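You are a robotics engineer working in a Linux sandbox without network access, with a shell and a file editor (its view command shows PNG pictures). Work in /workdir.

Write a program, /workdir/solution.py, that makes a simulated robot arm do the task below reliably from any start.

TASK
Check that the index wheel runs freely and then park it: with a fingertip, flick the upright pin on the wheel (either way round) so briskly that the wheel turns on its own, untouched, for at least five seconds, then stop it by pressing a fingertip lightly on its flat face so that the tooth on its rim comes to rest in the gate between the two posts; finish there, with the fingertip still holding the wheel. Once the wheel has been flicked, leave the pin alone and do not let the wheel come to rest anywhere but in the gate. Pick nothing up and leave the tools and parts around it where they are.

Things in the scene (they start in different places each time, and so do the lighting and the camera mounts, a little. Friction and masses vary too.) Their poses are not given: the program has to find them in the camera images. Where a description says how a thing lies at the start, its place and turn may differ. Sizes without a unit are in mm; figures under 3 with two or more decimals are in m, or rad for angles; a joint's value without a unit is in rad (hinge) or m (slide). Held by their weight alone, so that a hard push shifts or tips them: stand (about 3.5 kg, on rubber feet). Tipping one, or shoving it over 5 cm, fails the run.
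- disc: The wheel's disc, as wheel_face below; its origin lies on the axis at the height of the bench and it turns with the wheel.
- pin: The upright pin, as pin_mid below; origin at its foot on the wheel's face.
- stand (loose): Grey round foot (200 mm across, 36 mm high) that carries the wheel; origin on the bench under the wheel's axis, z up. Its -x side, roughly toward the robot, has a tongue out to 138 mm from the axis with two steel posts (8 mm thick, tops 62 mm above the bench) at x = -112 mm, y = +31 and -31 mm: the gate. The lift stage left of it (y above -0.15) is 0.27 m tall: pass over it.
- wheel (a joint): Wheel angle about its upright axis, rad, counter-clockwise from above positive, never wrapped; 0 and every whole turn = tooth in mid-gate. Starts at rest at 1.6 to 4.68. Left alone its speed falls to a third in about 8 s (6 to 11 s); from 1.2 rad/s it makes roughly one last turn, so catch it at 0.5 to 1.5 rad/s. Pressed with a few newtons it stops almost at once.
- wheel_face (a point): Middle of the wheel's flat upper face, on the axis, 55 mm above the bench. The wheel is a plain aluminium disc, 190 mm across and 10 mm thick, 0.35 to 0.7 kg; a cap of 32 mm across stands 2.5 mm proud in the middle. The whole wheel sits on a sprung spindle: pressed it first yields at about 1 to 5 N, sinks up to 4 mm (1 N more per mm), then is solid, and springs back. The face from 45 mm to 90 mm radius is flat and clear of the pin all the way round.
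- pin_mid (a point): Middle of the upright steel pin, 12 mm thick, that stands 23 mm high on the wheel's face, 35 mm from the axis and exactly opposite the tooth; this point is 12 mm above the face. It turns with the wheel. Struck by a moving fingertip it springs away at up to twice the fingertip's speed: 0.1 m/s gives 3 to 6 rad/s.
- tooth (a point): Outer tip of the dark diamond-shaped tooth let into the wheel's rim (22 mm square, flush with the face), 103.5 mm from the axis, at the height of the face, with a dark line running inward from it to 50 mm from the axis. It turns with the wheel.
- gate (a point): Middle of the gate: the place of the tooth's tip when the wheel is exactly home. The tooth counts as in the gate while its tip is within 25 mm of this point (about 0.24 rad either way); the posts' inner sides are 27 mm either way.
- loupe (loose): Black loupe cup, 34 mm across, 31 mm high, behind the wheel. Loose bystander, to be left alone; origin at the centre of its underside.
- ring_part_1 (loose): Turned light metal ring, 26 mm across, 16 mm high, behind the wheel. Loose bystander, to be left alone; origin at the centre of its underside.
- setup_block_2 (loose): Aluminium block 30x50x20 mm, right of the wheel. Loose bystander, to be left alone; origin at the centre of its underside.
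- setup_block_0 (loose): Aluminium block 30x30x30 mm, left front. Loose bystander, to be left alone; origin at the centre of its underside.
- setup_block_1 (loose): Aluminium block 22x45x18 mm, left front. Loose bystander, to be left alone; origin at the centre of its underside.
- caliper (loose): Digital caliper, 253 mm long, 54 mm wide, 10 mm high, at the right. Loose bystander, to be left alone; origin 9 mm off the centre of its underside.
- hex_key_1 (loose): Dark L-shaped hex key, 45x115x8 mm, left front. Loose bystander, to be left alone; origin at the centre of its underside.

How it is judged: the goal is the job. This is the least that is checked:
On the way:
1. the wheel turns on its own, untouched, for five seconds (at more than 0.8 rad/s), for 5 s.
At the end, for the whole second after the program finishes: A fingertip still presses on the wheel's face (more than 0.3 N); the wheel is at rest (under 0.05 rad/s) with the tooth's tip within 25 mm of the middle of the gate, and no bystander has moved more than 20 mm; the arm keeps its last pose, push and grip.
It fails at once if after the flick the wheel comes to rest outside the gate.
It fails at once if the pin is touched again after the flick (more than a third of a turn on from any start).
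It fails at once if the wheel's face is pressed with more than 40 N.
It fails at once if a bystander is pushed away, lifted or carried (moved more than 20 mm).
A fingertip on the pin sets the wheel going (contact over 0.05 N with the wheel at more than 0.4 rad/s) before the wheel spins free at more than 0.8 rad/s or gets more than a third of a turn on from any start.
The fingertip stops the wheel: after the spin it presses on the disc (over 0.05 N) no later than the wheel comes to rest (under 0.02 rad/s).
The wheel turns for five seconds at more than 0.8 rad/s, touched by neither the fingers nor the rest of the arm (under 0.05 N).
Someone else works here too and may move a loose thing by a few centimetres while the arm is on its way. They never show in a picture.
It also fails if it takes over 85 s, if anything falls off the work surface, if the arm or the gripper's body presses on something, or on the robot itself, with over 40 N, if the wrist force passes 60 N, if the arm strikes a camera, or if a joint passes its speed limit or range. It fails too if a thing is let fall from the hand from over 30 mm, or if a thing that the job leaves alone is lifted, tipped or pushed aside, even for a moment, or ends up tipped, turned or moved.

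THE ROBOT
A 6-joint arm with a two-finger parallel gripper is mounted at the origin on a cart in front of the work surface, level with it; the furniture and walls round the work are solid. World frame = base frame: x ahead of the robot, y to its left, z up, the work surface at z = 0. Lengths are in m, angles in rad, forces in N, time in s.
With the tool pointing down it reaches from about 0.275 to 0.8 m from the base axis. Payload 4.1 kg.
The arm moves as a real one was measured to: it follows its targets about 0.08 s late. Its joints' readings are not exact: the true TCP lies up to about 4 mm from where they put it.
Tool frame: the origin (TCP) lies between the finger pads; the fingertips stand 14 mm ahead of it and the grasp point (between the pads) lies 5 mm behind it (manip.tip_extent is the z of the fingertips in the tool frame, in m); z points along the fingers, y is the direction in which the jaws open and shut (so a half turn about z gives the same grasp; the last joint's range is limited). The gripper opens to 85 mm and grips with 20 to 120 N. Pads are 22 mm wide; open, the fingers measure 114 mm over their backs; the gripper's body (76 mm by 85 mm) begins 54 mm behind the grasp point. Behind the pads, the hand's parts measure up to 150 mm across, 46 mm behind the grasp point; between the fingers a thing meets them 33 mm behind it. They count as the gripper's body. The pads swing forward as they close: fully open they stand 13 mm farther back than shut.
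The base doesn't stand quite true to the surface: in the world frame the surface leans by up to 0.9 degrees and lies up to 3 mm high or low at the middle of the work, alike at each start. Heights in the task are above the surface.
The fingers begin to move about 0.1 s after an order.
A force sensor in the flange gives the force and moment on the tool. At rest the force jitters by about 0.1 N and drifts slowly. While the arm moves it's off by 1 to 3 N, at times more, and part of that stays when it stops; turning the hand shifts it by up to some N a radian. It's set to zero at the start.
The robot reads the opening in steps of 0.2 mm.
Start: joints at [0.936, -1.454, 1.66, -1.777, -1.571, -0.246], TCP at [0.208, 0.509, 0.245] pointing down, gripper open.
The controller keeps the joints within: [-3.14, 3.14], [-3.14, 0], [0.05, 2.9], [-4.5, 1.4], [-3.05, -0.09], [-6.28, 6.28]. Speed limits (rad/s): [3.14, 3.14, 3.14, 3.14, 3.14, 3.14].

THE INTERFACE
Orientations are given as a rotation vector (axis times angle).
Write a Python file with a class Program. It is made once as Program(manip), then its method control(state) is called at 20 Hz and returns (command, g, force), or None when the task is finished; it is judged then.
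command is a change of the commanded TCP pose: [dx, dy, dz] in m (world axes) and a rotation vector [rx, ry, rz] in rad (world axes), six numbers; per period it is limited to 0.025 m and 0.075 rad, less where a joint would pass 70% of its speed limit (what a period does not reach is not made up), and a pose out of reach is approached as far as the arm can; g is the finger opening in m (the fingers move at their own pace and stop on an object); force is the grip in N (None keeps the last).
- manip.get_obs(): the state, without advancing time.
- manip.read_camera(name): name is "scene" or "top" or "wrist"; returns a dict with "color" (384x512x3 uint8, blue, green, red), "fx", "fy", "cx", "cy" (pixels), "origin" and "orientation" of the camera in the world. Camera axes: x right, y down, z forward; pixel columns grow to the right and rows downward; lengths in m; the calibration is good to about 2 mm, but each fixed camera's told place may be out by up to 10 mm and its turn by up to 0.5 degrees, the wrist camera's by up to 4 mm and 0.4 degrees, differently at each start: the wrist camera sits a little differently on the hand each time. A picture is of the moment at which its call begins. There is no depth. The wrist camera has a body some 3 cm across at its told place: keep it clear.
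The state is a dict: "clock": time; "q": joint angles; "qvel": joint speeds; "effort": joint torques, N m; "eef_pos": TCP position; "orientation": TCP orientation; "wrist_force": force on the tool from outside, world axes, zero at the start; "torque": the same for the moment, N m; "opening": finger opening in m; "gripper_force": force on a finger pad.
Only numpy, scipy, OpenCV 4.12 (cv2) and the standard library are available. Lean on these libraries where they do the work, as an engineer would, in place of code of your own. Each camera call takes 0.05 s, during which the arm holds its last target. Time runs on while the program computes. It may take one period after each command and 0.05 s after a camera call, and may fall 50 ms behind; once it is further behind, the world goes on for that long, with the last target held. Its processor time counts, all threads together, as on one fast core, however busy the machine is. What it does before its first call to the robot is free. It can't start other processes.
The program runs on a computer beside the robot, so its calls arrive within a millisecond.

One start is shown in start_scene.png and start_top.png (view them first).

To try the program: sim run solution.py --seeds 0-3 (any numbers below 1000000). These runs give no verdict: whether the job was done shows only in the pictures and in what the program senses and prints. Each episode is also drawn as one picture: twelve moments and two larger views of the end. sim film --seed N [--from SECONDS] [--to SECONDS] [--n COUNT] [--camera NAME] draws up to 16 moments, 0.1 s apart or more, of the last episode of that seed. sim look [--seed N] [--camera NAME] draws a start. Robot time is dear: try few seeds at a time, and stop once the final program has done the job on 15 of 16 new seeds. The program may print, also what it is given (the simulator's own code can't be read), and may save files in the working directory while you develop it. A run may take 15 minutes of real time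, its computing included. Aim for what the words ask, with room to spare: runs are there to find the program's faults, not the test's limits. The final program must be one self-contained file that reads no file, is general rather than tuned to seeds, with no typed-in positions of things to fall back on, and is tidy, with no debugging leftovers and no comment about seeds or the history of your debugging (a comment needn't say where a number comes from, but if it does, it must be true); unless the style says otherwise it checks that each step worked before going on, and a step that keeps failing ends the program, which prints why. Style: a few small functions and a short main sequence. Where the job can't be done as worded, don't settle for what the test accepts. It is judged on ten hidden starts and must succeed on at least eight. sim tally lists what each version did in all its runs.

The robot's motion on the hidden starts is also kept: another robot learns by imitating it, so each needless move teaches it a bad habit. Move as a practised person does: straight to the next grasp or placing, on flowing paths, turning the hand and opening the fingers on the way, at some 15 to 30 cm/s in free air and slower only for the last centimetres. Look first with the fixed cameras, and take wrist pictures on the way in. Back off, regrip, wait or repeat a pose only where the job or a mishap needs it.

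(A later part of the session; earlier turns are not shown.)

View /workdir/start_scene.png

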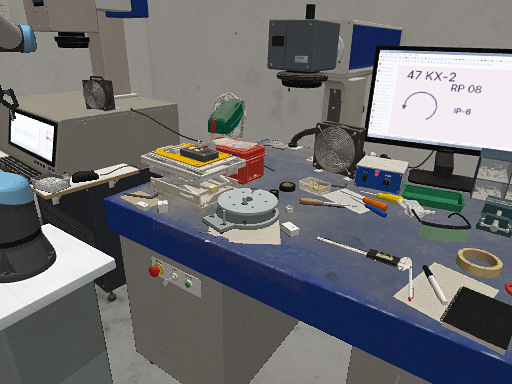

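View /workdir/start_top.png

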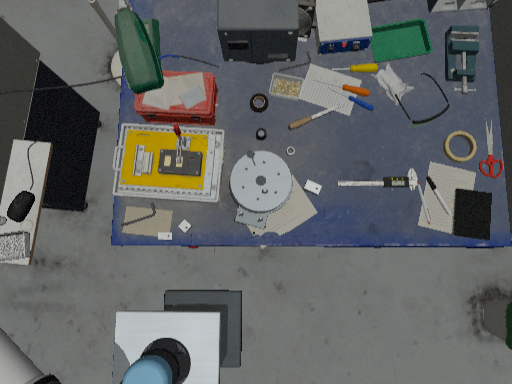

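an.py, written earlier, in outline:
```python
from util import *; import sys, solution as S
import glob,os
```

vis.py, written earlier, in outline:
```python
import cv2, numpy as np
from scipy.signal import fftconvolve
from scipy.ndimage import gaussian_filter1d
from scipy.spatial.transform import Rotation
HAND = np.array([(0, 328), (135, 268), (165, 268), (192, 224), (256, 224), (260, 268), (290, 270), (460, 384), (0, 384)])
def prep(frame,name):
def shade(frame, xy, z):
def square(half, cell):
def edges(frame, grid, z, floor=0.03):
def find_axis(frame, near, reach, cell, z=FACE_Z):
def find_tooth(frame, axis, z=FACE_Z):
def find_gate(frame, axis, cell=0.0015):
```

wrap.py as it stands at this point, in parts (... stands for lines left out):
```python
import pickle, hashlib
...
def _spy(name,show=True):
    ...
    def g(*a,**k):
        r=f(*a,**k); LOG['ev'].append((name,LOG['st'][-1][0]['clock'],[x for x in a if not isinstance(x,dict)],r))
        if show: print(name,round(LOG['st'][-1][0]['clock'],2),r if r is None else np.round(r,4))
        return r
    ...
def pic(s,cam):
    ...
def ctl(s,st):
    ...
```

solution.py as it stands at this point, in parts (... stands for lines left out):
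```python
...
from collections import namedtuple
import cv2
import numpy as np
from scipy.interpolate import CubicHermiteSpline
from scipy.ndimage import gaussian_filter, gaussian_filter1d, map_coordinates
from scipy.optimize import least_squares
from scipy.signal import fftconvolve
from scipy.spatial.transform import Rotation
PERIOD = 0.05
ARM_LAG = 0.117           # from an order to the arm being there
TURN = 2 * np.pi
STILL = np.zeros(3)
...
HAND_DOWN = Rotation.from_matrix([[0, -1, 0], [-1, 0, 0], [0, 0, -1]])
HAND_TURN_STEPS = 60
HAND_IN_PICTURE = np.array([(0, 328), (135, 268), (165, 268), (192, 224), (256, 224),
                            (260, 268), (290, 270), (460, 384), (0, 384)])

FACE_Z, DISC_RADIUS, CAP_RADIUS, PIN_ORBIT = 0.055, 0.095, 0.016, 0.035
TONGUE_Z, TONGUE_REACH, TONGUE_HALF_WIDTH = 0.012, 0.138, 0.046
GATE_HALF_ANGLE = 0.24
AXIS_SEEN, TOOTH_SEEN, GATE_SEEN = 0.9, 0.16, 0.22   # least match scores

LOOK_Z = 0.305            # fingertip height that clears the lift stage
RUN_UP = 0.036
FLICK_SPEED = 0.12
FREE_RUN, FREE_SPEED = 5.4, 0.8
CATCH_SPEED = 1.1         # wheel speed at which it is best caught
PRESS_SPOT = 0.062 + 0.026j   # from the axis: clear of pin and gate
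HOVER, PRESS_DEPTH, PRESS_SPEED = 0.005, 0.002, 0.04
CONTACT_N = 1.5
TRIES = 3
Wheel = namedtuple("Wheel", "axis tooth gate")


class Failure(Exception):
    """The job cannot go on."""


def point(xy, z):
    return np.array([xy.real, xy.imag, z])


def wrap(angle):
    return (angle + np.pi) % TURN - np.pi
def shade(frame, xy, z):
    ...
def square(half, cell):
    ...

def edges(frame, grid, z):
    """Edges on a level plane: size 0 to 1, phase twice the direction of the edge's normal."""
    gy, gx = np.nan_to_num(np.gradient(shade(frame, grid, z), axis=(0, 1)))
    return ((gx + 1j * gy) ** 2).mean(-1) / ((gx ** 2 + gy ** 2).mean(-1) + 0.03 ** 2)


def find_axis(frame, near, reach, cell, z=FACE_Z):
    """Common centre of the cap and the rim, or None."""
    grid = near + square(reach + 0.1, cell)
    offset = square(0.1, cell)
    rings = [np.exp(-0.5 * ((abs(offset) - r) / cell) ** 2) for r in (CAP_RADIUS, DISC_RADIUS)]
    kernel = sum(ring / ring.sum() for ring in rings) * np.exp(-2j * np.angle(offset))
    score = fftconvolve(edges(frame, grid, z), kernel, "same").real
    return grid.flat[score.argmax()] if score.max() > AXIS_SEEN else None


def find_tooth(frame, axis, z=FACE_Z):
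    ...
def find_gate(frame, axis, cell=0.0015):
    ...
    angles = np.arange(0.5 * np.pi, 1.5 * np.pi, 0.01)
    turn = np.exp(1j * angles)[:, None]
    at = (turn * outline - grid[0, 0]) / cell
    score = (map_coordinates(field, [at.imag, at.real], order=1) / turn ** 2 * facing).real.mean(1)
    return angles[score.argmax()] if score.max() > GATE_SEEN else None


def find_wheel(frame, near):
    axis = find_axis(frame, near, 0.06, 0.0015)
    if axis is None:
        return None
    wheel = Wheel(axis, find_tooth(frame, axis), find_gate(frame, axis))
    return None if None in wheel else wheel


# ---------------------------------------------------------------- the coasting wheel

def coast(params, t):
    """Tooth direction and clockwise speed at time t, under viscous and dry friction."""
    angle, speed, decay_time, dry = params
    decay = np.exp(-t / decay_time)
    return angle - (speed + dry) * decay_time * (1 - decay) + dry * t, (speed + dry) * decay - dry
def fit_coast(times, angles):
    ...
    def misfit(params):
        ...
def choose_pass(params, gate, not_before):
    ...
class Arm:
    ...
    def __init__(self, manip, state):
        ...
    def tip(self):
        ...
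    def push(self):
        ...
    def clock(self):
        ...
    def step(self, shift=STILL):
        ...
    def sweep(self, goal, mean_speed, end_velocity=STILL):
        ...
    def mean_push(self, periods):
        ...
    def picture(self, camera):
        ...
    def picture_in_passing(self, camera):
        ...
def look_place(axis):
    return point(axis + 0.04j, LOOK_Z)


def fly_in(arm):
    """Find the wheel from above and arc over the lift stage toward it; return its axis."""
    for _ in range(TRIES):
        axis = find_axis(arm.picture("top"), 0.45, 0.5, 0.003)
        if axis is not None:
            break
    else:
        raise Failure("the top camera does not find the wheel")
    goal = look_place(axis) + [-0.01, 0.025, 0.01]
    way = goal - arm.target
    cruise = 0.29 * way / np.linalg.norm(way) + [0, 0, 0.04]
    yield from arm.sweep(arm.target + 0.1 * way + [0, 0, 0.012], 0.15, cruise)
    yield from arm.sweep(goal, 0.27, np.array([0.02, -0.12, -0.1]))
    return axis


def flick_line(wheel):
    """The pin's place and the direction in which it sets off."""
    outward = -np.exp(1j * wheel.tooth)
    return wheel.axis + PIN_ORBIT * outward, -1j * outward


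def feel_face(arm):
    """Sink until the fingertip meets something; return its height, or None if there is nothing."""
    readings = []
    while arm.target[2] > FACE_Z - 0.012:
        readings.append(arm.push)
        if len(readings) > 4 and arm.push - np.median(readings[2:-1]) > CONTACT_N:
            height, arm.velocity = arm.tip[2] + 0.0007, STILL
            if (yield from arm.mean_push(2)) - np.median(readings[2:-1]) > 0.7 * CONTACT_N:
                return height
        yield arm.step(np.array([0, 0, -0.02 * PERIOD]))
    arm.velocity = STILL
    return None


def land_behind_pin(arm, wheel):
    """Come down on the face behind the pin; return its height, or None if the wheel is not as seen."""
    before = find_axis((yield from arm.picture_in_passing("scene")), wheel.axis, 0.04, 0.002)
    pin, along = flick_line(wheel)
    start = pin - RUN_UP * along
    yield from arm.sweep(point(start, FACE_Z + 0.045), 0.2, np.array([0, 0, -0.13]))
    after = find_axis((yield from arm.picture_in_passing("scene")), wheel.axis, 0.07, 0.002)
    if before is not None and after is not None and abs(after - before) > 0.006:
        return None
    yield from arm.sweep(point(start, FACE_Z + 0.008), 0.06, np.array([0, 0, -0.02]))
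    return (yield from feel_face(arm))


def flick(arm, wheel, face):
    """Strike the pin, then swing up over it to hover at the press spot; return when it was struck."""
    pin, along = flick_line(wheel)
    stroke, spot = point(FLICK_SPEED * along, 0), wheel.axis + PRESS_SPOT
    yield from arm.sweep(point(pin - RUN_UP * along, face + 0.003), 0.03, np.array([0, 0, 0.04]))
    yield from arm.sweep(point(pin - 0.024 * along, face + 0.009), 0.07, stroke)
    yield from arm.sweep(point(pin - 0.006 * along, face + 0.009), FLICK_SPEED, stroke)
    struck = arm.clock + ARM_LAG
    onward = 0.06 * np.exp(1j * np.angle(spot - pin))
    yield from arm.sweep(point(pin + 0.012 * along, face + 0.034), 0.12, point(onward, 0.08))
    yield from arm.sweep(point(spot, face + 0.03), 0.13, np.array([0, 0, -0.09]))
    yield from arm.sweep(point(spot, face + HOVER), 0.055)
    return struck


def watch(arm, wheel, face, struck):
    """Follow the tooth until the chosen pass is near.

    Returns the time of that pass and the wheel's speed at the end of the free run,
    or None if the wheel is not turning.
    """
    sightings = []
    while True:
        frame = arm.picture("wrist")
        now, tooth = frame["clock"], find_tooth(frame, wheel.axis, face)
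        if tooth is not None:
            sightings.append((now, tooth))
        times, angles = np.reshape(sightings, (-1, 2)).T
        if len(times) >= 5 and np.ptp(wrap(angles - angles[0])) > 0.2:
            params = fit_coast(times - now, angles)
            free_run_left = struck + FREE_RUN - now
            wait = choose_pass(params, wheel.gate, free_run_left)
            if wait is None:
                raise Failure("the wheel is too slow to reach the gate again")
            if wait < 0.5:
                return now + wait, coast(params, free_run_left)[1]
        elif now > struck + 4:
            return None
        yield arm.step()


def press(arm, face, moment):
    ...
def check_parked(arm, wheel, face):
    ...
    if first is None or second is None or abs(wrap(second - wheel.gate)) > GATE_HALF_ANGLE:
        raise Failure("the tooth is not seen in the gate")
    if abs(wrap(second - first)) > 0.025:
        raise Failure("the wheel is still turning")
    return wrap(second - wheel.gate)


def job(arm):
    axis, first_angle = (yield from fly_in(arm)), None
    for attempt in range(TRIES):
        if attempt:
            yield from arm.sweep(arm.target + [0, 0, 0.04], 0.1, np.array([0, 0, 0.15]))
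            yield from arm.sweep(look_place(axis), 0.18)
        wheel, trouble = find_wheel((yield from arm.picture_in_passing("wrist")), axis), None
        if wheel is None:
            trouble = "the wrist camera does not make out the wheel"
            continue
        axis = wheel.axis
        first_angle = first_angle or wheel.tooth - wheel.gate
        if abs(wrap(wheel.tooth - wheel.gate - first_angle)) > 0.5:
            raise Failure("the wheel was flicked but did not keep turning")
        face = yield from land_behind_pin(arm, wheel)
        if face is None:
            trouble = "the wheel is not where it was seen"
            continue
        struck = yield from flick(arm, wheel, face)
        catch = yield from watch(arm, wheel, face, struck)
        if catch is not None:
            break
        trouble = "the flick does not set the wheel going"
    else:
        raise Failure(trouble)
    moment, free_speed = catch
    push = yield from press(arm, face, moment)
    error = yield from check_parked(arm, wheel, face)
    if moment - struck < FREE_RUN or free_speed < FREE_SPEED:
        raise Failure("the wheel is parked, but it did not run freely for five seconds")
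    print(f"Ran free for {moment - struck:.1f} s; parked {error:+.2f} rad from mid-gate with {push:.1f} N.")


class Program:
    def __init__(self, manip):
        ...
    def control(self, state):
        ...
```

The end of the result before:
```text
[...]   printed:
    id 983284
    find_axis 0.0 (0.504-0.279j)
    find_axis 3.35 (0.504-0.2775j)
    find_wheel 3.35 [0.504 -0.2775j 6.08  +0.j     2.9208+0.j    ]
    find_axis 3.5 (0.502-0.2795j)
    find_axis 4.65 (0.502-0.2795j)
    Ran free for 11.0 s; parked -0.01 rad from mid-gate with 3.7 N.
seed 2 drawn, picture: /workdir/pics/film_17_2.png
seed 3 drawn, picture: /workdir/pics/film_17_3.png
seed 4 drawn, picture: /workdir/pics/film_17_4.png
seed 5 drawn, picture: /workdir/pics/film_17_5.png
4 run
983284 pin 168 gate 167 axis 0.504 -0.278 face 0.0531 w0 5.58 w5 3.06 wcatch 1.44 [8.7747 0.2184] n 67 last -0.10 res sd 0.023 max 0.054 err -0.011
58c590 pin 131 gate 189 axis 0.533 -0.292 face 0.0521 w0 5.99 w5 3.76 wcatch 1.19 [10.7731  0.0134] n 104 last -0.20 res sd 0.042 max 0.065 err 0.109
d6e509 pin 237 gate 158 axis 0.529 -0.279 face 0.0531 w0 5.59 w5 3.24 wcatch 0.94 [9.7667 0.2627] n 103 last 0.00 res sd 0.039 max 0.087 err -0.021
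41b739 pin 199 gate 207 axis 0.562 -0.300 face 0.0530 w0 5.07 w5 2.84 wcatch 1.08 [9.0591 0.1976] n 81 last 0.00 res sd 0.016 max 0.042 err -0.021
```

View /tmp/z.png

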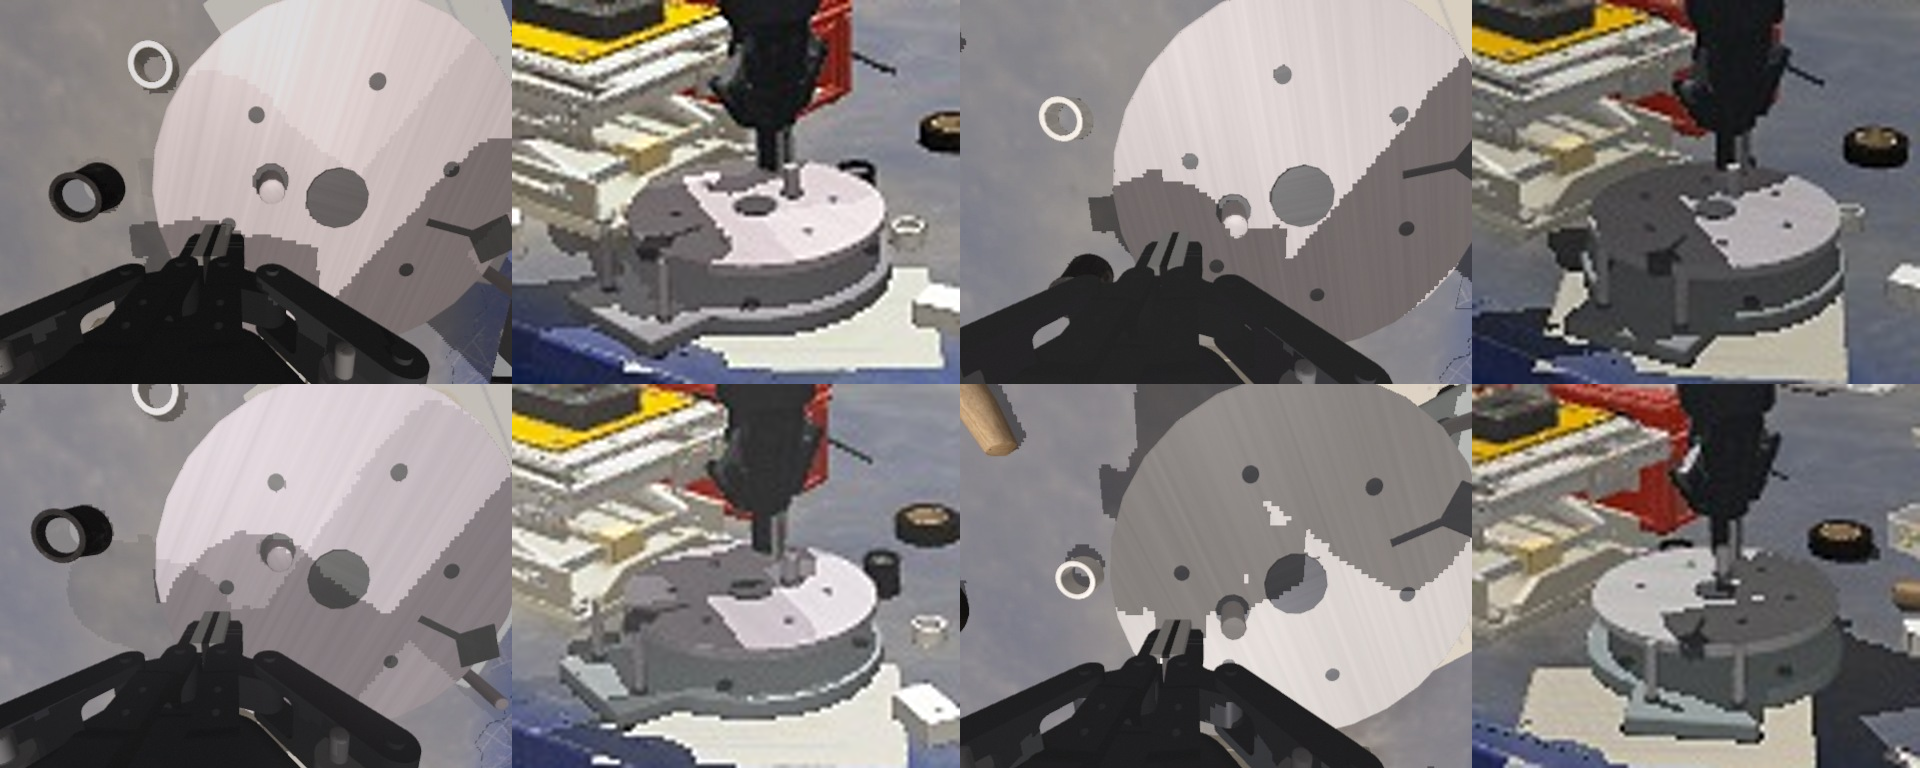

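```bash
cd /workdir; cat > t5.py <<'E'
from an import *; import vis
S.AXIS_SEEN=0
for n in('983284','58c590','d6e509','41b739'):
    L=load(n); ev=L['ev']; w=[e for e in ev if e[0]=='find_wheel'][-1][3]; face=[e for e in ev if e[0]=='find_tooth'][-1][2][1]
    W=[vis.prep(f,'wrist') for f in L['fr'] if f['name']=='wrist'][1:]
    r=[vis.find_axis(f,w[0],0.01,0.001,face)[:2] for f in W[:8]]
    print(n,[(np.round((a-w[0])*1000),round(s,2)) for a,s in r])
    for ax in (w[0],r[3][0]):
        o=[(f['clock'],*vis.find_tooth(f,ax,face)[:2]) for f in W[:-2]]; o=np.array(o); m=o[:,2]>0.16
        t,a=o[m,0]-o[-1,0],o[m,1]; p=S.fit_coast(t,a); res=S.wrap(S.coast(p,t)[0]-a)
        e=S.wrap(S.coast(p,o[:,0]-o[-1,0])[0]-o[:,1])
        print('  ',p,res.std().round(3),abs(res).max().round(3),'false max',o[abs(e)>.15,2].max().round(2),'final',S.wrap(vis.find_tooth(W[-1],ax,face)[0]-w[2]).round(3),vis.find_tooth(W[-1],ax,face)[1])
    if n=='58c590':
        P=np.array([s['eef_pos'] for s,_ in L['st']]);T=np.array([s['clock'] for s,_ in L['st']]);V=np.linalg.norm(np.diff(P,axis=0),axis=1)/np.diff(T)
        for i,(s,c) in enumerate(L['st'][:-1]):
            if s['clock']<8.2 or i>len(T)-26: print('%.2f'%s['clock'],np.round(s['eef_pos']*1000-[0,0,14],1),'%.3f'%V[i],s['wrist_force'].round(1))
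E
python3 t5.py; sim film --seed 3 --from 5.3 --to 7.6 --n 16 --camera wrist
```

```text
983284 [(np.complex128(-2j), np.float64(0.91)), (np.complex128(-2j), np.float64(0.92)), (np.complex128(-2j), np.float64(0.92)), (np.complex128(-2j), np.float64(0.92)), (np.complex128(-2j), np.float64(0.92)), (np.complex128(-2j), np.float64(0.91)), (np.complex128(-2j), np.float64(0.89)), (np.complex128(-2j), np.float64(0.91))]
   [-21.5764   1.5181   8.7747   0.2184] 0.023 0.054 false max 0.07 final -0.011 0.25505728
   [-21.5925   1.5304   8.4022   0.0889] 0.005 0.012 false max 0.07 final -0.041 0.2611042
58c590 [(np.complex128(-2-3j), np.float64(0.88)), (np.complex128(-2-3j), np.float64(0.91)), (np.complex128(-2-3j), np.float64(0.9)), (np.complex128(-2-3j), np.float64(0.9)), (np.complex128(-2-3j), np.float64(0.89)), (np.complex128(-2-3j), np.float64(0.9)), (np.complex128(-2-3j), np.float64(0.91)), (np.complex128(-2-3j), np.float64(0.91))]
   [-40.1112   1.2391  10.7731   0.0134] 0.042 0.065 false max 0.07 final 0.109 0.23294422
   [-40.0721   1.2233  11.0533   0.092 ] 0.005 0.024 false max 0.07 final 0.069 0.2361776
0.00 [208.5 509.  231.3] 0.001 [0. 0. 0.]
0.10 [208.5 508.8 231.3] 0.012 [-0.2  0.  -0.2]
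0.15 [208.7 508.3 231.5] 0.035 [-0.5  0.5 -0. ]
0.20 [209.4 506.7 231.9] 0.062 [-0.2  0.5  0.9]
0.25 [210.5 503.9 232.6] 0.090 [-1.1  1.2 -1. ]
0.30 [212.2 499.9 233.8] 0.119 [-1.1  1.5 -1.7]
0.35 [214.5 494.6 235.2] 0.146 [-0.9  0.8 -1.7]
0.40 [217.2 488.1 237. ] 0.173 [-0.6  1.  -0.8]
0.45 [220.5 480.4 239.1] 0.200 [-0.9  0.3 -0.9]
0.50 [224.3 471.5 241.6] 0.225 [-1.6 -1.1  0.1]
0.55 [228.5 461.4 244.3] 0.251 [0.  1.3 0.9]
0.60 [233.3 450.2 247.4] 0.275 [-0.8  2.2  0.7]
0.65 [238.5 437.9 250.6] 0.292 [0.4 0.8 0.2]
0.70 [244.  424.8 254.1] 0.301 [0.4 1.2 0.1]
0.75 [249.8 411.3 257.6] 0.306 [-0.1  0.1  0.4]
0.80 [255.6 397.7 261.3] 0.310 [-0.5  0.9 -2.5]
0.85 [261.7 383.9 264.9] 0.313 [ 0.3  3.7 -1.5]
0.90 [267.7 369.9 268.5] 0.316 [ 0.7  2.1 -1.5]
0.95 [273.9 355.9 272.2] 0.319 [ 0.3  0.1 -0.9]
1.00 [280.2 341.7 275.9] 0.322 [-0.2  0.6 -0.9]
1.05 [286.5 327.4 279.6] 0.323 [-0.2  0.8 -2.8]
1.10 [292.9 313.  283.3] 0.325 [ 1.2  0.1 -1.5]
1.15 [299.4 298.6 287. ] 0.328 [-0.6  0.2 -0.8]
1.20 [306.  284.  290.6] 0.327 [ 0.1 -0.8 -1.1]
1.25 [312.5 269.4 294.2] 0.329 [-0.4 -1.3  0.8]
1.30 [319.1 254.8 297.8] 0.330 [-0.1 -1.7 -0.4]
1.35 [325.8 240.2 301.4] 0.330 [-0.5 -1.8  2. ]
1.40 [332.4 225.5 304.9] 0.329 [ 0.3 -1.6 -0.8]
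1.45 [339.1 210.8 308.3] 0.330 [ 2.4 -1.7  0.4]
1.50 [345.8 196.1 311.7] 0.329 [-1.2 -0.7 -2.4]
1.55 [352.5 181.4 315. ] 0.328 [ 0.8 -3.5 -0.8]
1.60 [359.1 166.8 318.2] 0.327 [-1.  -2.4  2.7]
1.65 [365.8 152.2 321.3] 0.326 [-1.7 -1.2  0.9]
1.70 [372.4 137.6 324.3] 0.324 [ 1.1 -1.   2.2]
1.75 [379.  123.1 327.2] 0.322 [ 1.1 -2.6  1.3]
1.80 [385.6 108.7 330. ] 0.319 [ 0.3 -2.1 -0.4]
1.85 [392.   94.3 332.7] 0.317 [-0.7 -3.8  0.3]
1.90 [398.5  80.1 335.3] 0.314 [ 0.  -2.9 -2.6]
1.95 [404.9  65.9 337.7] 0.311 [ 0.8 -4.4 -0. ]
2.00 [411.1  51.9 339.9] 0.307 [-1.1 -0.7  1.2]
2.05 [417.4  38.  342. ] 0.304 [-2.5 -1.1 -0.1]
2.10 [423.5  24.2 344. ] 0.300 [-2.4 -1.8  0.6]
2.15 [429.5  10.6 345.7] 0.296 [-1.8 -1.2  0.9]
2.20 [435.4  -2.8 347.3] 0.291 [-0.4 -0.9 -0.4]
2.25 [441.2 -16.1 348.7] 0.286 [ 0.5 -1.3  0.6]
2.30 [446.9 -29.2 350. ] 0.281 [ 1.6 -2.3 -0.4]
2.35 [452.5 -42.  351. ] 0.275 [ 0.2 -0.2 -0.2]
2.40 [457.9 -54.7 351.8] 0.270 [-1.  -2.4  2.9]
2.45 [463.2 -67.1 352.4] 0.265 [-1.7 -2.6  0.9]
2.50 [468.3 -79.3 352.7] 0.259 [-1.2 -3.2 -0.4]
2.55 [473.2 -91.3 352.9] 0.253 [-2.4 -2.3  0.5]
2.60 [ 478.  -103.   352.7] 0.246 [-0.7 -1.5 -1.8]
2.65 [ 482.6 -114.3  352.4] 0.239 [ 0.7 -0.6 -2.3]
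2.70 [ 487.  -125.5  351.7] 0.233 [ 0.  -1.1 -2. ]
2.75 [ 491.2 -136.3  350.9] 0.227 [-0.1 -1.8  0.1]
2.80 [ 495.2 -146.8  349.6] 0.220 [-0.7 -2.5 -0.9]
2.85 [ 499.  -157.   348.2] 0.213 [ 0.2 -2.  -0.1]
2.90 [ 502.6 -166.9  346.5] 0.206 [-2.1 -1.4 -1.8]
2.95 [ 506.  -176.5  344.4] 0.199 [-1.7 -2.2 -0.9]
3.00 [ 509.1 -185.6  342.1] 0.193 [-1.7 -1.8 -0.7]
3.05 [ 512.  -194.4  339.5] 0.187 [-1.6 -2.7 -0.2]
3.10 [ 514.6 -202.9  336.4] 0.181 [-3.2 -2.  -0.5]
3.15 [ 517.  -210.9  333.2] 0.174 [-1.9 -1.1 -0.2]
3.20 [ 519.  -218.6  329.5] 0.169 [-1.2 -2.  -0.2]
3.25 [ 520.9 -225.8  325.5] 0.164 [-0.4 -2.4 -0.7]
3.30 [ 522.4 -232.6  321.2] 0.168 [-0.4 -2.1 -0.2]
3.35 [ 523.8 -239.3  316.3] 0.146 [-1.4 -1.3  0.2]
3.45 [ 525.5 -250.4  306.9] 0.162 [-2.4  0.8  1. ]
3.50 [ 526.8 -256.8  302.2] 0.155 [-1.9 -1.1  1.2]
3.60 [ 528.5 -268.3  291.9] 0.155 [-2.2  0.6  1.4]
3.65 [ 529.7 -274.4  287.3] 0.171 [-0.2 -2.5  1. ]
3.70 [ 530.3 -280.4  281.2] 0.167 [ 0.  -1.9  0.2]
3.75 [ 530.2 -285.4  274.6] 0.172 [-1.1 -1.8  0.7]
3.80 [ 529.3 -289.4  267. ] 0.186 [ 0.1 -0.8  0.1]
3.85 [ 527.7 -292.5  258.4] 0.197 [-1.2 -2.7  0.3]
3.90 [ 525.4 -294.8  249. ] 0.213 [-0.3 -2.   0.8]
3.95 [ 522.6 -296.4  238.9] 0.224 [-0.3 -1.9  0.7]
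4.00 [ 519.3 -297.4  228.2] 0.235 [-0.4 -3.3  1.1]
4.05 [ 515.7 -297.8  217. ] 0.242 [-1.1 -2.6  1. ]
4.10 [ 511.9 -297.7  205.6] 0.247 [-0.5 -2.1  0.4]
4.15 [ 507.9 -297.4  193.9] 0.247 [ 0.1 -2.2 -1. ]
4.20 [ 504.  -296.6  182.2] 0.246 [ 1.6 -1.6 -0.5]
4.25 [ 500.  -295.7  170.6] 0.242 [-0.5 -2.6 -0.2]
4.30 [ 496.3 -294.6  159.2] 0.234 [-0.  -2.   0.3]
4.35 [ 492.7 -293.5  148.1] 0.223 [-1.2 -3.  -1.1]
4.40 [ 489.6 -292.3  137.4] 0.208 [-0.5 -1.8  0.1]
4.45 [ 486.9 -291.3  127.4] 0.192 [-2.2 -1.7  0.5]
4.50 [ 484.8 -290.4  118.1] 0.170 [-1.8 -1.1 -0.8]
4.55 [ 483.3 -289.7  109.7] 0.155 [-1.4 -0.3 -0.2]
4.60 [ 482.7 -289.4  102. ] 0.124 [-1.4 -1.   1.2]
4.70 [ 482.2 -289.2   89.7] 0.123 [-0.8 -1.2  3. ]
4.75 [ 482.5 -289.5   83.5] 0.130 [-0.4 -1.7 -0.3]
4.80 [ 482.4 -289.3   77. ] 0.098 [-1.2 -1.5 -2.7]
4.85 [ 482.3 -289.2   72.1] 0.068 [-1.4 -0.8 -2.2]
4.90 [ 482.3 -289.2   68.7] 0.048 [-1.7 -1.2 -1. ]
4.95 [ 482.4 -289.3   66.3] 0.035 [-2.  -1.6 -0.6]
5.00 [ 482.4 -289.2   64.5] 0.025 [-1.3 -1.9 -0.9]
5.05 [ 482.4 -289.3   63.3] 0.021 [-0.8 -2.  -0.5]
5.10 [ 482.4 -289.3   62.3] 0.020 [-0.8 -2.2 -0. ]
5.15 [ 482.4 -289.3   61.3] 0.019 [-0.8 -1.7 -0.2]
5.20 [ 482.4 -289.3   60.3] 0.021 [-1.2 -1.8 -0.4]
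5.25 [ 482.4 -289.3   59.3] 0.019 [-1.  -2.  -0.1]
5.30 [ 482.4 -289.4   58.3] 0.020 [-1.  -1.7 -0.5]
5.35 [ 482.4 -289.3   57.3] 0.021 [-0.5 -1.5 -0.1]
5.40 [ 482.4 -289.3   56.3] 0.019 [-0.9 -1.7  0.3]
5.45 [ 482.4 -289.3   55.3] 0.020 [-0.6 -1.8  0.4]
5.50 [ 482.4 -289.3   54.3] 0.020 [-1.2 -1.9 -0.4]
5.55 [ 482.4 -289.3   53.3] 0.020 [-0.5 -2.  -0.5]
5.60 [ 482.4 -289.3   52.4] 0.019 [-1.  -1.8  1. ]
5.65 [ 482.4 -289.4   51.4] 0.018 [-1.7 -1.3  2.4]
5.70 [ 482.4 -289.4   50.5] 0.007 [-2.5 -1.1  2.7]
5.75 [ 482.4 -289.4   50.2] 0.001 [-2.  -1.2  3.2]
5.80 [ 482.4 -289.4   50.2] 0.012 [-2.  -1.5  2.4]
5.85 [ 482.3 -289.3   50.8] 0.030 [-1.6 -1.5  1.1]
5.90 [ 482.4 -289.3   52.3] 0.041 [-1.9 -1.2 -0.1]
5.95 [ 482.5 -289.2   54.4] 0.043 [-0.9 -1.8 -0.4]
6.00 [ 483.  -288.8   56.4] 0.054 [-2.5 -2.1 -0.8]
6.05 [ 484.4 -287.7   58.4] 0.072 [-2.1 -2.7  0.4]
6.10 [ 486.9 -285.6   60. ] 0.094 [-1.5 -2.9  0. ]
6.15 [ 490.4 -282.6   60.9] 0.109 [-2.  -2.8 -0.3]
6.20 [ 494.6 -279.1   61.2] 0.109 [-7.7 -6.7  0.6]
6.25 [ 498.6 -275.5   61.1] 0.129 [-6.7 -2.8  0.2]
6.30 [ 503.5 -271.3   61.3] 0.116 [-1.4 -1.5 -0.6]
6.35 [ 507.5 -267.3   62.7] 0.120 [-1.1 -0.2 -2.6]
6.40 [ 510.6 -263.9   66.5] 0.135 [-0.1 -0.4 -2.7]
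6.45 [ 513.2 -261.2   72.2] 0.142 [-0.7 -1.9 -1. ]
6.50 [ 515.6 -259.3   78.5] 0.126 [-1.7 -1.2  0.3]
6.55 [ 518.4 -258.5   84.2] 0.114 [-2.2 -1.  -0.2]
6.60 [ 522.1 -258.4   88.5] 0.122 [-1.8 -1.4  1.7]
6.65 [ 527.2 -258.7   91.7] 0.141 [-1.7 -0.3 -0.7]
6.70 [ 533.8 -259.3   94.2] 0.158 [-2.2 -0.4 -0.3]
6.75 [ 541.4 -260.2   95.8] 0.169 [-0.5 -0.5  0.6]
6.80 [ 549.8 -261.1   96.8] 0.174 [-1.  -1.8 -0.7]
6.85 [ 558.5 -262.1   97. ] 0.171 [-1.5 -1.5 -0.8]
6.90 [ 566.9 -263.1   96.5] 0.163 [-0.7 -1.7 -0.9]
6.95 [ 574.9 -264.1   95.2] 0.148 [-1.  -1.  -0.6]
7.00 [ 582.  -265.    93.3] 0.128 [ 0.3 -1.9  0. ]
7.05 [ 587.8 -265.7   90.7] 0.105 [ 0.4 -1.6  0.4]
7.10 [ 591.8 -266.2   87.3] 0.089 [ 0.6 -1.3 -0.1]
7.15 [ 593.9 -266.4   83.4] 0.086 [ 0.8 -1.5 -1.2]
7.20 [ 594.5 -266.5   79.1] 0.086 [-0.9 -1.9 -0.3]
7.25 [ 594.5 -266.4   74.8] 0.080 [-0.6 -1.7 -0.4]
7.30 [ 594.5 -266.5   70.9] 0.072 [-1.  -1.8 -0.8]
7.35 [ 594.5 -266.5   67.3] 0.064 [-1.5 -1.7 -0.3]
7.40 [ 594.5 -266.5   64.1] 0.051 [-1.3 -1.6 -1. ]
7.45 [ 594.5 -266.5   61.5] 0.043 [-1.2 -1.4 -0.1]
7.50 [ 594.4 -266.5   59.3] 0.029 [-0.3 -1.8 -0.4]
7.55 [ 594.4 -266.5   57.9] 0.009 [-0.7 -1.8 -1. ]
7.65 [ 594.5 -266.5   57.1] 0.001 [-0.9 -2.  -0. ]
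7.75 [ 594.5 -266.5   57.1] 0.000 [-0.8 -1.8 -0. ]
7.85 [ 594.5 -266.5   57.1] 0.000 [-0.8 -1.8 -0.1]
7.95 [ 594.5 -266.5   57.1] 0.000 [-1.2 -1.8 -0.1]
8.05 [ 594.5 -266.5   57.1] 0.000 [-0.9 -1.8 -0. ]
8.15 [ 594.5 -266.5   57.1] 0.000 [-0.8 -1.8 -0.1]
22.55 [ 594.5 -266.5   57.1] 0.000 [-0.7 -1.8 -0.1]
22.65 [ 594.5 -266.5   57.1] 0.000 [-0.9 -2.   0.4]
22.75 [ 594.5 -266.5   57.1] 0.000 [-1.  -1.5  0. ]
22.85 [ 594.5 -266.5   57.1] 0.000 [-0.8 -1.4  0.3]
22.95 [ 594.5 -266.5   57.1] 0.000 [-0.9 -1.6  0.3]
23.05 [ 594.5 -266.5   57.1] 0.000 [-1.  -1.8 -0.1]
23.15 [ 594.5 -266.5   57.1] 0.000 [-0.9 -1.6 -0.2]
23.25 [ 594.5 -266.5   57.1] 0.000 [-1.1 -1.6 -0. ]
23.35 [ 594.5 -266.5   57.1] 0.001 [-1.  -1.6 -0. ]
23.40 [ 594.5 -266.5   57.1] 0.000 [-0.7 -1.6 -0. ]
23.45 [ 594.5 -266.5   57.1] 0.001 [-1.  -1.5 -0.1]
23.50 [ 594.5 -266.5   57.1] 0.002 [-0.7 -1.8 -0.2]
23.55 [ 594.5 -266.5   57. ] 0.012 [-0.4 -1.4  0.5]
23.60 [ 594.6 -266.6   56.4] 0.030 [-0.6 -1.8  0.4]
23.65 [ 594.6 -266.6   54.9] 0.039 [-0.4 -1.4  0.5]
23.70 [ 594.6 -266.5   53. ] 0.034 [-1.3 -1.8  0.2]
23.75 [ 594.6 -266.6   51.3] 0.017 [-1.1 -1.7  1.3]
23.80 [ 594.5 -266.5   50.4] 0.003 [-0.7 -1.5  2.1]
23.85 [ 594.6 -266.6   50.3] 0.001 [-1.2 -1.8  2.6]
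23.90 [ 594.6 -266.6   50.3] 0.001 [-0.9 -1.6  3. ]
23.95 [ 594.6 -266.6   50.3] 0.000 [-1.5 -1.6  3. ]
24.00 [ 594.6 -266.6   50.4] 0.000 [-1.2 -1.7  2.7]
24.10 [ 594.6 -266.6   50.4] 0.000 [-1.4 -1.9  2.9]
24.15 [ 594.6 -266.6   50.4] 0.001 [-1.4 -1.7  2.6]
d6e509 [(np.complex128(-1-3j), np.float64(0.76)), (np.complex128(-1-3j), np.float64(0.77)), (np.complex128(-1-3j), np.float64(0.77)), (np.complex128(-1-3j), np.float64(0.77)), (np.complex128(-1-3j), np.float64(0.77)), (np.complex128(-1-3j), np.float64(0.78)), (np.complex128(-1-3j), np.float64(0.76)), (np.complex128(-1-3j), np.float64(0.78))]
   [-28.1964   0.9993   9.7667   0.2627] 0.039 0.087 false max 0.07 final -0.021 0.24649033
   [-28.2323   1.0254   9.116    0.0883] 0.008 0.021 false max 0.07 final -0.061 0.26103798
41b739 [(np.complex128(1-1j), np.float64(0.9)), (np.complex128(1-1j), np.float64(0.91)), (np.complex128(1-1j), np.float64(0.92)), (np.complex128(1-1j), np.float64(0.92)), (np.complex128(1-1j), np.float64(0.93)), (np.complex128(1-1j), np.float64(0.93)), (np.complex128(1-1j), np.float64(0.93)), (np.complex128(1-1j), np.float64(0.93))]
   [-21.0261   1.1454   9.0591   0.1976] 0.016 0.042 false max 0.07 final -0.021 0.24058849
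   [-21.0409   1.1545   8.7869   0.1206] 0.006 0.029 false max 0.07 final -0.041 0.25044972
picture: /workdir/pics/part_0_3.png
```

View /workdir/pics/part_0_3.png

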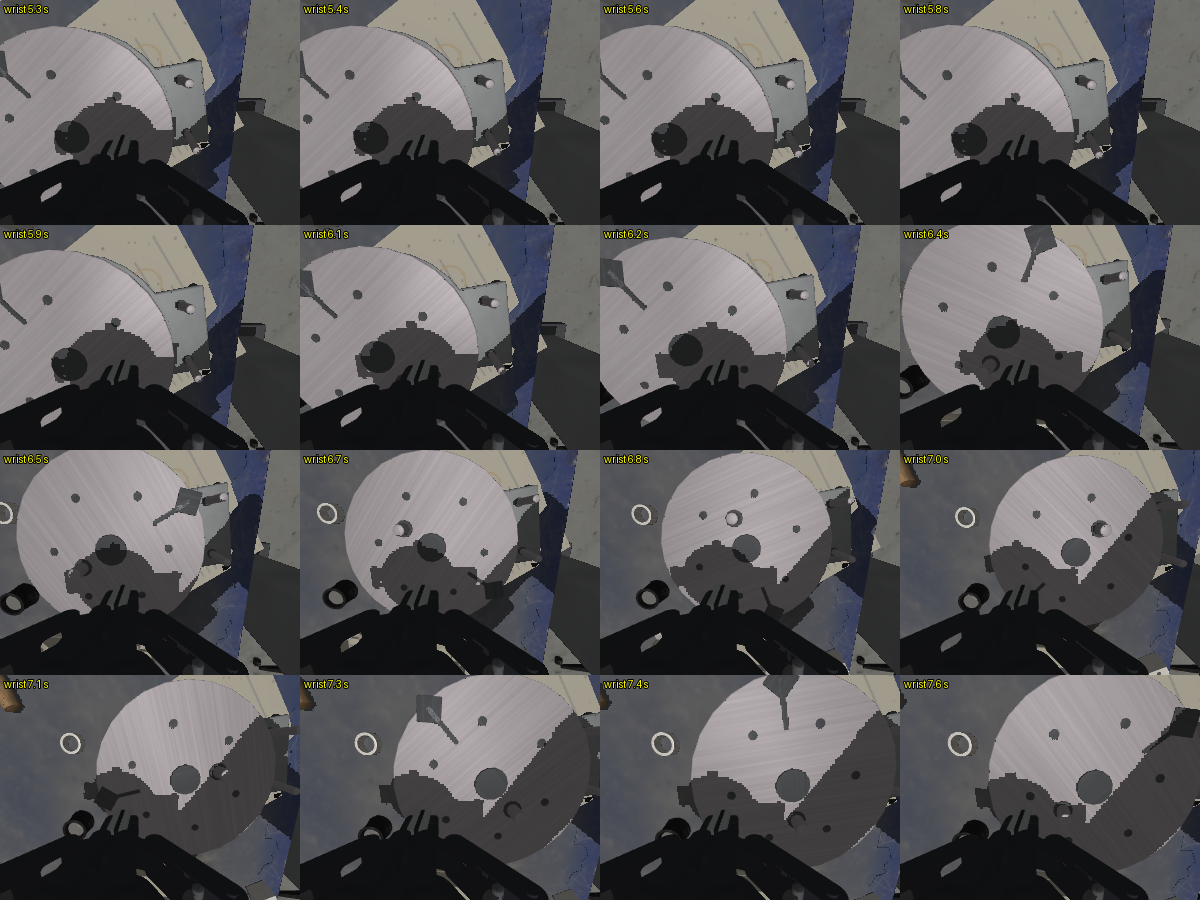

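```bash
cd /workdir; python3 - <<'E'
s=open('solution.py').read()
def rep(a,b):
    global s
    assert s.count(a)==1,a
    s=s.replace(a,b)
rep('''AXIS_SEEN, TOOTH_SEEN, GATE_SEEN = 0.9, 0.16, 0.22   # least match scores
''','''# Least match scores.
AXIS_SEEN, AXIS_PART_SEEN, TOOTH_SEEN, GATE_SEEN = 0.85, 0.5, 0.15, 0.22
''')
rep("FLICK_SPEED = 0.12","FLICK_SPEED = 0.105")
rep('''def point(xy, z):''','''class Mishap(Exception):
    """A step before the spin did not work and may be tried again."""


def point(xy, z):''')
rep("def find_axis(frame, near, reach, cell, z=FACE_Z):","def find_axis(frame, near, reach, cell, z=FACE_Z, least=AXIS_SEEN):")
rep("score.max() > AXIS_SEEN else","score.max() > least else")
a=s.index("def find_wheel"); b=s.index("# ---------------------------------------------------------------- the coasting")
s=s[:a]+'''def find_wheel(frame, near):
    """Axis, tooth and gate; where the axis is not seen it stays as supposed and the rest is None."""
    axis = find_axis(frame, near, 0.06, 0.0015)
    if axis is None:
        return Wheel(near, None, None)
    return Wheel(axis, find_tooth(frame, axis), find_gate(frame, axis))


'''+s[b:]
rep("return point(axis + 0.04j, LOOK_Z)","return point(axis + 0.02j, LOOK_Z)")
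rep("cruise = 0.29 *","cruise = 0.275 *")
rep("arm.sweep(goal, 0.27,","arm.sweep(goal, 0.26,")
a=s.index("def feel_face"); b=s.index("def flick(arm")
s=s[:a]+'''def feel_face(arm):
    """Sink until the fingertip meets the face; return its height as the arm measures it."""
    readings, arm.velocity = [], STILL
    while arm.target[2] > FACE_Z - 0.012:
        readings.append(arm.push)
        free = np.median(readings[2:-1]) if len(readings) > 4 else np.inf
        if arm.push - free > CONTACT_N:
            height = arm.tip[2] + 0.0007   # the touch is felt about this far in
            if (yield from arm.mean_push(2)) - free > 0.75 * CONTACT_N:
                return height
        yield arm.step(np.array([0, 0, -FEEL_SPEED * PERIOD]))
    raise Mishap("the fingertip does not meet the face")


def land_behind_pin(arm, wheel, earlier_scene):
    """Come down on the face behind the pin, unless the stand has moved since the earlier picture."""
    pin, along = flick_line(wheel)
    start = pin - RUN_UP * along
    before = find_axis(earlier_scene, wheel.axis, 0.06, 0.002)
    yield from arm.sweep(point(start, FACE_Z + 0.065), 0.19, np.array([0, 0, -0.14]))
    after = find_axis((yield from arm.picture_in_passing("scene")), wheel.axis, 0.06, 0.002)
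    if before is not None and after is not None and abs(after - before) > 0.006:
        raise Mishap("the stand has been moved")
    yield from arm.sweep(point(start, FACE_Z + 0.008), 0.075, np.array([0, 0, -FEEL_SPEED]))
    return (yield from feel_face(arm))


'''+s[b:]
rep("RUN_UP = 0.036\n","FEEL_SPEED = 0.02\nRUN_UP = 0.036\n")
rep("face + 0.009), 0.07, stroke)","face + 0.009), 0.065, stroke)")
rep('''    """Follow the tooth until the chosen pass is near.

    Returns the time of that pass and the wheel's speed at the end of the free run,
    or None if the wheel is not turning.
    """
''','''    """Follow the tooth until the chosen pass is near; return its time and whether the run will do."""
''')
rep("return now + wait, coast(params, free_run_left)[1]","return now + wait, wait > free_run_left and coast(params, free_run_left)[1] > FREE_SPEED")
rep('''        elif now > struck + 4:
            return None
''','''        elif now > struck + 3.5:
            raise Mishap("the flick did not set the wheel going")
''')
a=s.index("def job(arm)"); b=s.index("class Program")
s=s[:a]+'''def recentre(arm, wheel, face):
    """Find the axis afresh in the close view, where a small offset would skew the tooth's angle."""
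    axis = find_axis(arm.picture("wrist"), wheel.axis, 0.01, 0.001, face, AXIS_PART_SEEN)
    return wheel if axis is None else wheel._replace(axis=axis)


def back_off(arm, axis, extra_height):
    if arm.target[2] < LOOK_Z - 0.1:
        yield from arm.sweep(arm.target + [0, 0, 0.04], 0.08, np.array([0, 0, 0.15]))
    yield from arm.sweep(look_place(axis) + [0, 0, extra_height], 0.15)


def spin(arm, axis):
    """Look, land, flick and watch, starting over from above as long as the wheel has not been turned."""
    angles = []
    for attempt in range(1, TRIES + 1):
        try:
            scene = yield from arm.picture_in_passing("scene")
            wheel = find_wheel((yield from arm.picture_in_passing("wrist")), axis)
            axis = wheel.axis
            if None in wheel:
                raise Mishap("the wrist camera does not make out the wheel")
            angles.append(wheel.tooth - wheel.gate)
            if abs(wrap(angles[-1] - angles[0])) > 0.6:
                raise Failure("the wheel was flicked but did not keep turning")
            face = yield from land_behind_pin(arm, wheel, scene)
            struck = yield from flick(arm, wheel, face)
            wheel = recentre(arm, wheel, face)
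            return wheel, face, *(yield from watch(arm, wheel, face, struck))
        except Mishap as why:
            print(f"Try {attempt}: {why}.")
            yield from back_off(arm, axis, 0.02 * attempt)
    raise Failure(f"the wheel is not spinning after {TRIES} tries")


def job(arm):
    axis = yield from fly_in(arm)
    wheel, face, moment, ran_free = yield from spin(arm, axis)
    push = yield from press(arm, face, moment)
    error = yield from check_parked(arm, wheel, face)
    if not ran_free:
        raise Failure("the wheel is parked, but it did not run freely for five seconds")
    print(f"The wheel ran freely and is held {error:+.2f} rad from mid-gate with {push:.1f} N.")


'''+s[b:]
rep("goal = look_place(axis) + [-0.01, 0.025, 0.01]","goal = look_place(axis) + [-0.01, 0.04, 0.025]")
open('solution.py','w').write(s)
E
sed -i "s/if show: print(name,round(LOG\['st'\]\[-1\]\[0\]\['clock'\],2),r if r is None else np.round(r,4))/if show: print(name,round(LOG['st'][-1][0]['clock'],2),r if r is None or (isinstance(r,tuple) and None in r) else np.round(r,4))/" wrap.py
cat solution.py wrap.py > dev.py; sim run dev.py --seeds 6-11 | grep -v drawn; python3 an.py 6
```

View /tmp/z.png

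```text
seed 6: ran (26.26 s, 0.06 s of it while the program computed)
  peaks (forces smoothed over 0.04 s; joint_speed as a share of its limit): {'wrist_N': 6.85, 'joint_speed': 0.26}
  printed:
    id ba7a48
    find_axis 0.0 (0.507-0.303j)
    find_axis 3.7 (0.507-0.2955j)
    find_wheel 3.7 [0.507 -0.2955j 0.26  +0.j     3.5508+0.j    ]
    find_axis 3.7 (0.519-0.2855j)
    find_axis 4.85 (0.521-0.2855j)
    find_axis 8.15 (0.503-0.2965j)
    The wheel ran freely and is held +0.06 rad from mid-gate with 3.3 N.
seed 7: ran (19.4 s)
  peaks (forces smoothed over 0.04 s; joint_speed as a share of its limit): {'wrist_N': 5.31, 'joint_speed': 0.24}
  printed:
    id 58f5bd
    find_axis 0.0 (0.543-0.249j)
    find_axis 3.6 (0.54-0.2445j)
    find_wheel 3.6 [0.54  -0.2445j 4.65  +0.j     2.9908+0.j    ]
    find_axis 3.6 (0.532-0.2545j)
    find_axis 4.7 (0.532-0.2545j)
    find_axis 7.4 (0.54-0.2485j)
    The wheel ran freely and is held -0.04 rad from mid-gate with 3.2 N.
seed 8: ran (22.6 s)
  peaks (forces smoothed over 0.04 s; joint_speed as a share of its limit): {'wrist_N': 5.95, 'joint_speed': 0.25}
  printed:
    id 5a8467
    find_axis 0.0 (0.537-0.309j)
    find_axis 3.75 (0.537-0.2985j)
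    find_wheel 3.75 [0.537 -0.2985j 5.54  +0.j     3.5008+0.j    ]
    find_axis 3.75 (0.547-0.3025j)
    find_axis 4.9 (0.547-0.3025j)
    find_axis 7.9 (0.537-0.2995j)
    The wheel ran freely and is held -0.02 rad from mid-gate with 3.6 N.
seed 9: ran (23.35 s)
  peaks (forces smoothed over 0.04 s; joint_speed as a share of its limit): {'wrist_N': 6.29, 'joint_speed': 0.24}
  printed:
    id b9c6c9
    find_axis 0.0 (0.573-0.276j)
    find_axis 3.7 (0.561-0.279j)
    find_wheel 3.7 [0.561 -0.279j 0.21  +0.j    3.3908+0.j   ]
    find_axis 3.7 (0.571-0.269j)
    find_axis 4.9 (0.571-0.269j)
    find_axis 8.1 (0.56-0.278j)
    The wheel ran freely and is held -0.00 rad from mid-gate with 2.0 N.
seed 10: ran (20.45 s)
  peaks (forces smoothed over 0.04 s; joint_speed as a share of its limit): {'wrist_N': 5.35, 'joint_speed': 0.27}
  printed:
    id c58024
    find_axis 0.0 (0.504-0.348j)
    find_axis 3.9 (0.5085-0.3465j)
    find_wheel 3.9 [0.5085-0.3465j 5.56  +0.j     3.2408+0.j    ]
    find_axis 3.9 (0.5205-0.3425j)
    find_axis 5.05 (0.5205-0.3425j)
    find_axis 8.05 (0.5065-0.3495j)
    The wheel ran freely and is held -0.05 rad from mid-gate with 2.4 N.
seed 11: ran (24.55 s)
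  peaks (forces smoothed over 0.04 s; joint_speed as a share of its limit): {'wrist_N': 6.34, 'joint_speed': 0.27}
  printed:
    id 19e6b9
    find_axis 0.0 (0.504-0.372j)
    find_axis 3.95 (0.513-0.3645j)
    find_wheel 3.95 [0.513 -0.3645j 4.45  +0.j     2.5708+0.j    ]
    find_axis 3.95 (0.499-0.3765j)
    find_axis 5.05 (0.497-0.3785j)
    find_axis 7.75 (0.515-0.3645j)
    The wheel ran freely and is held -0.05 rad from mid-gate with 2.2 N.
6 run
58f5bd pin 86 gate 171 axis 0.540 -0.244 face 0.0540 w0 5.82 w5 2.85 wcatch 1.18 [7.1636 0.0799] n 73 last 0.00 res sd 0.007 max 0.013 err -0.041
ba7a48 pin 195 gate 203 axis 0.507 -0.295 face 0.0512 w0 5.31 w5 3.37 wcatch 1.03 [11.2912  0.1184] n 117 last 0.00 res sd 0.009 max 0.028 err 0.059
c58024 pin 139 gate 186 axis 0.508 -0.347 face 0.0531 w0 5.26 w5 2.87 wcatch 1.25 [8.5524 0.1222] n 75 last 0.00 res sd 0.008 max 0.016 err -0.051
5a8467 pin 137 gate 201 axis 0.537 -0.298 face 0.0531 w0 6.04 w5 3.17 wcatch 0.95 [7.9635 0.1105] n 90 last 0.00 res sd 0.007 max 0.025 err -0.021
b9c6c9 pin 192 gate 194 axis 0.561 -0.279 face 0.0530 w0 5.26 w5 3.18 wcatch 1.16 [10.1702  0.0954] n 94 last 0.00 res sd 0.010 max 0.030 err -0.001
19e6b9 pin 75 gate 147 axis 0.513 -0.364 face 0.0530 w0 5.56 w5 3.46 wcatch 1.21 [10.8369  0.1208] n 104 last 0.00 res sd 0.010 max 0.025 err -0.051
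```

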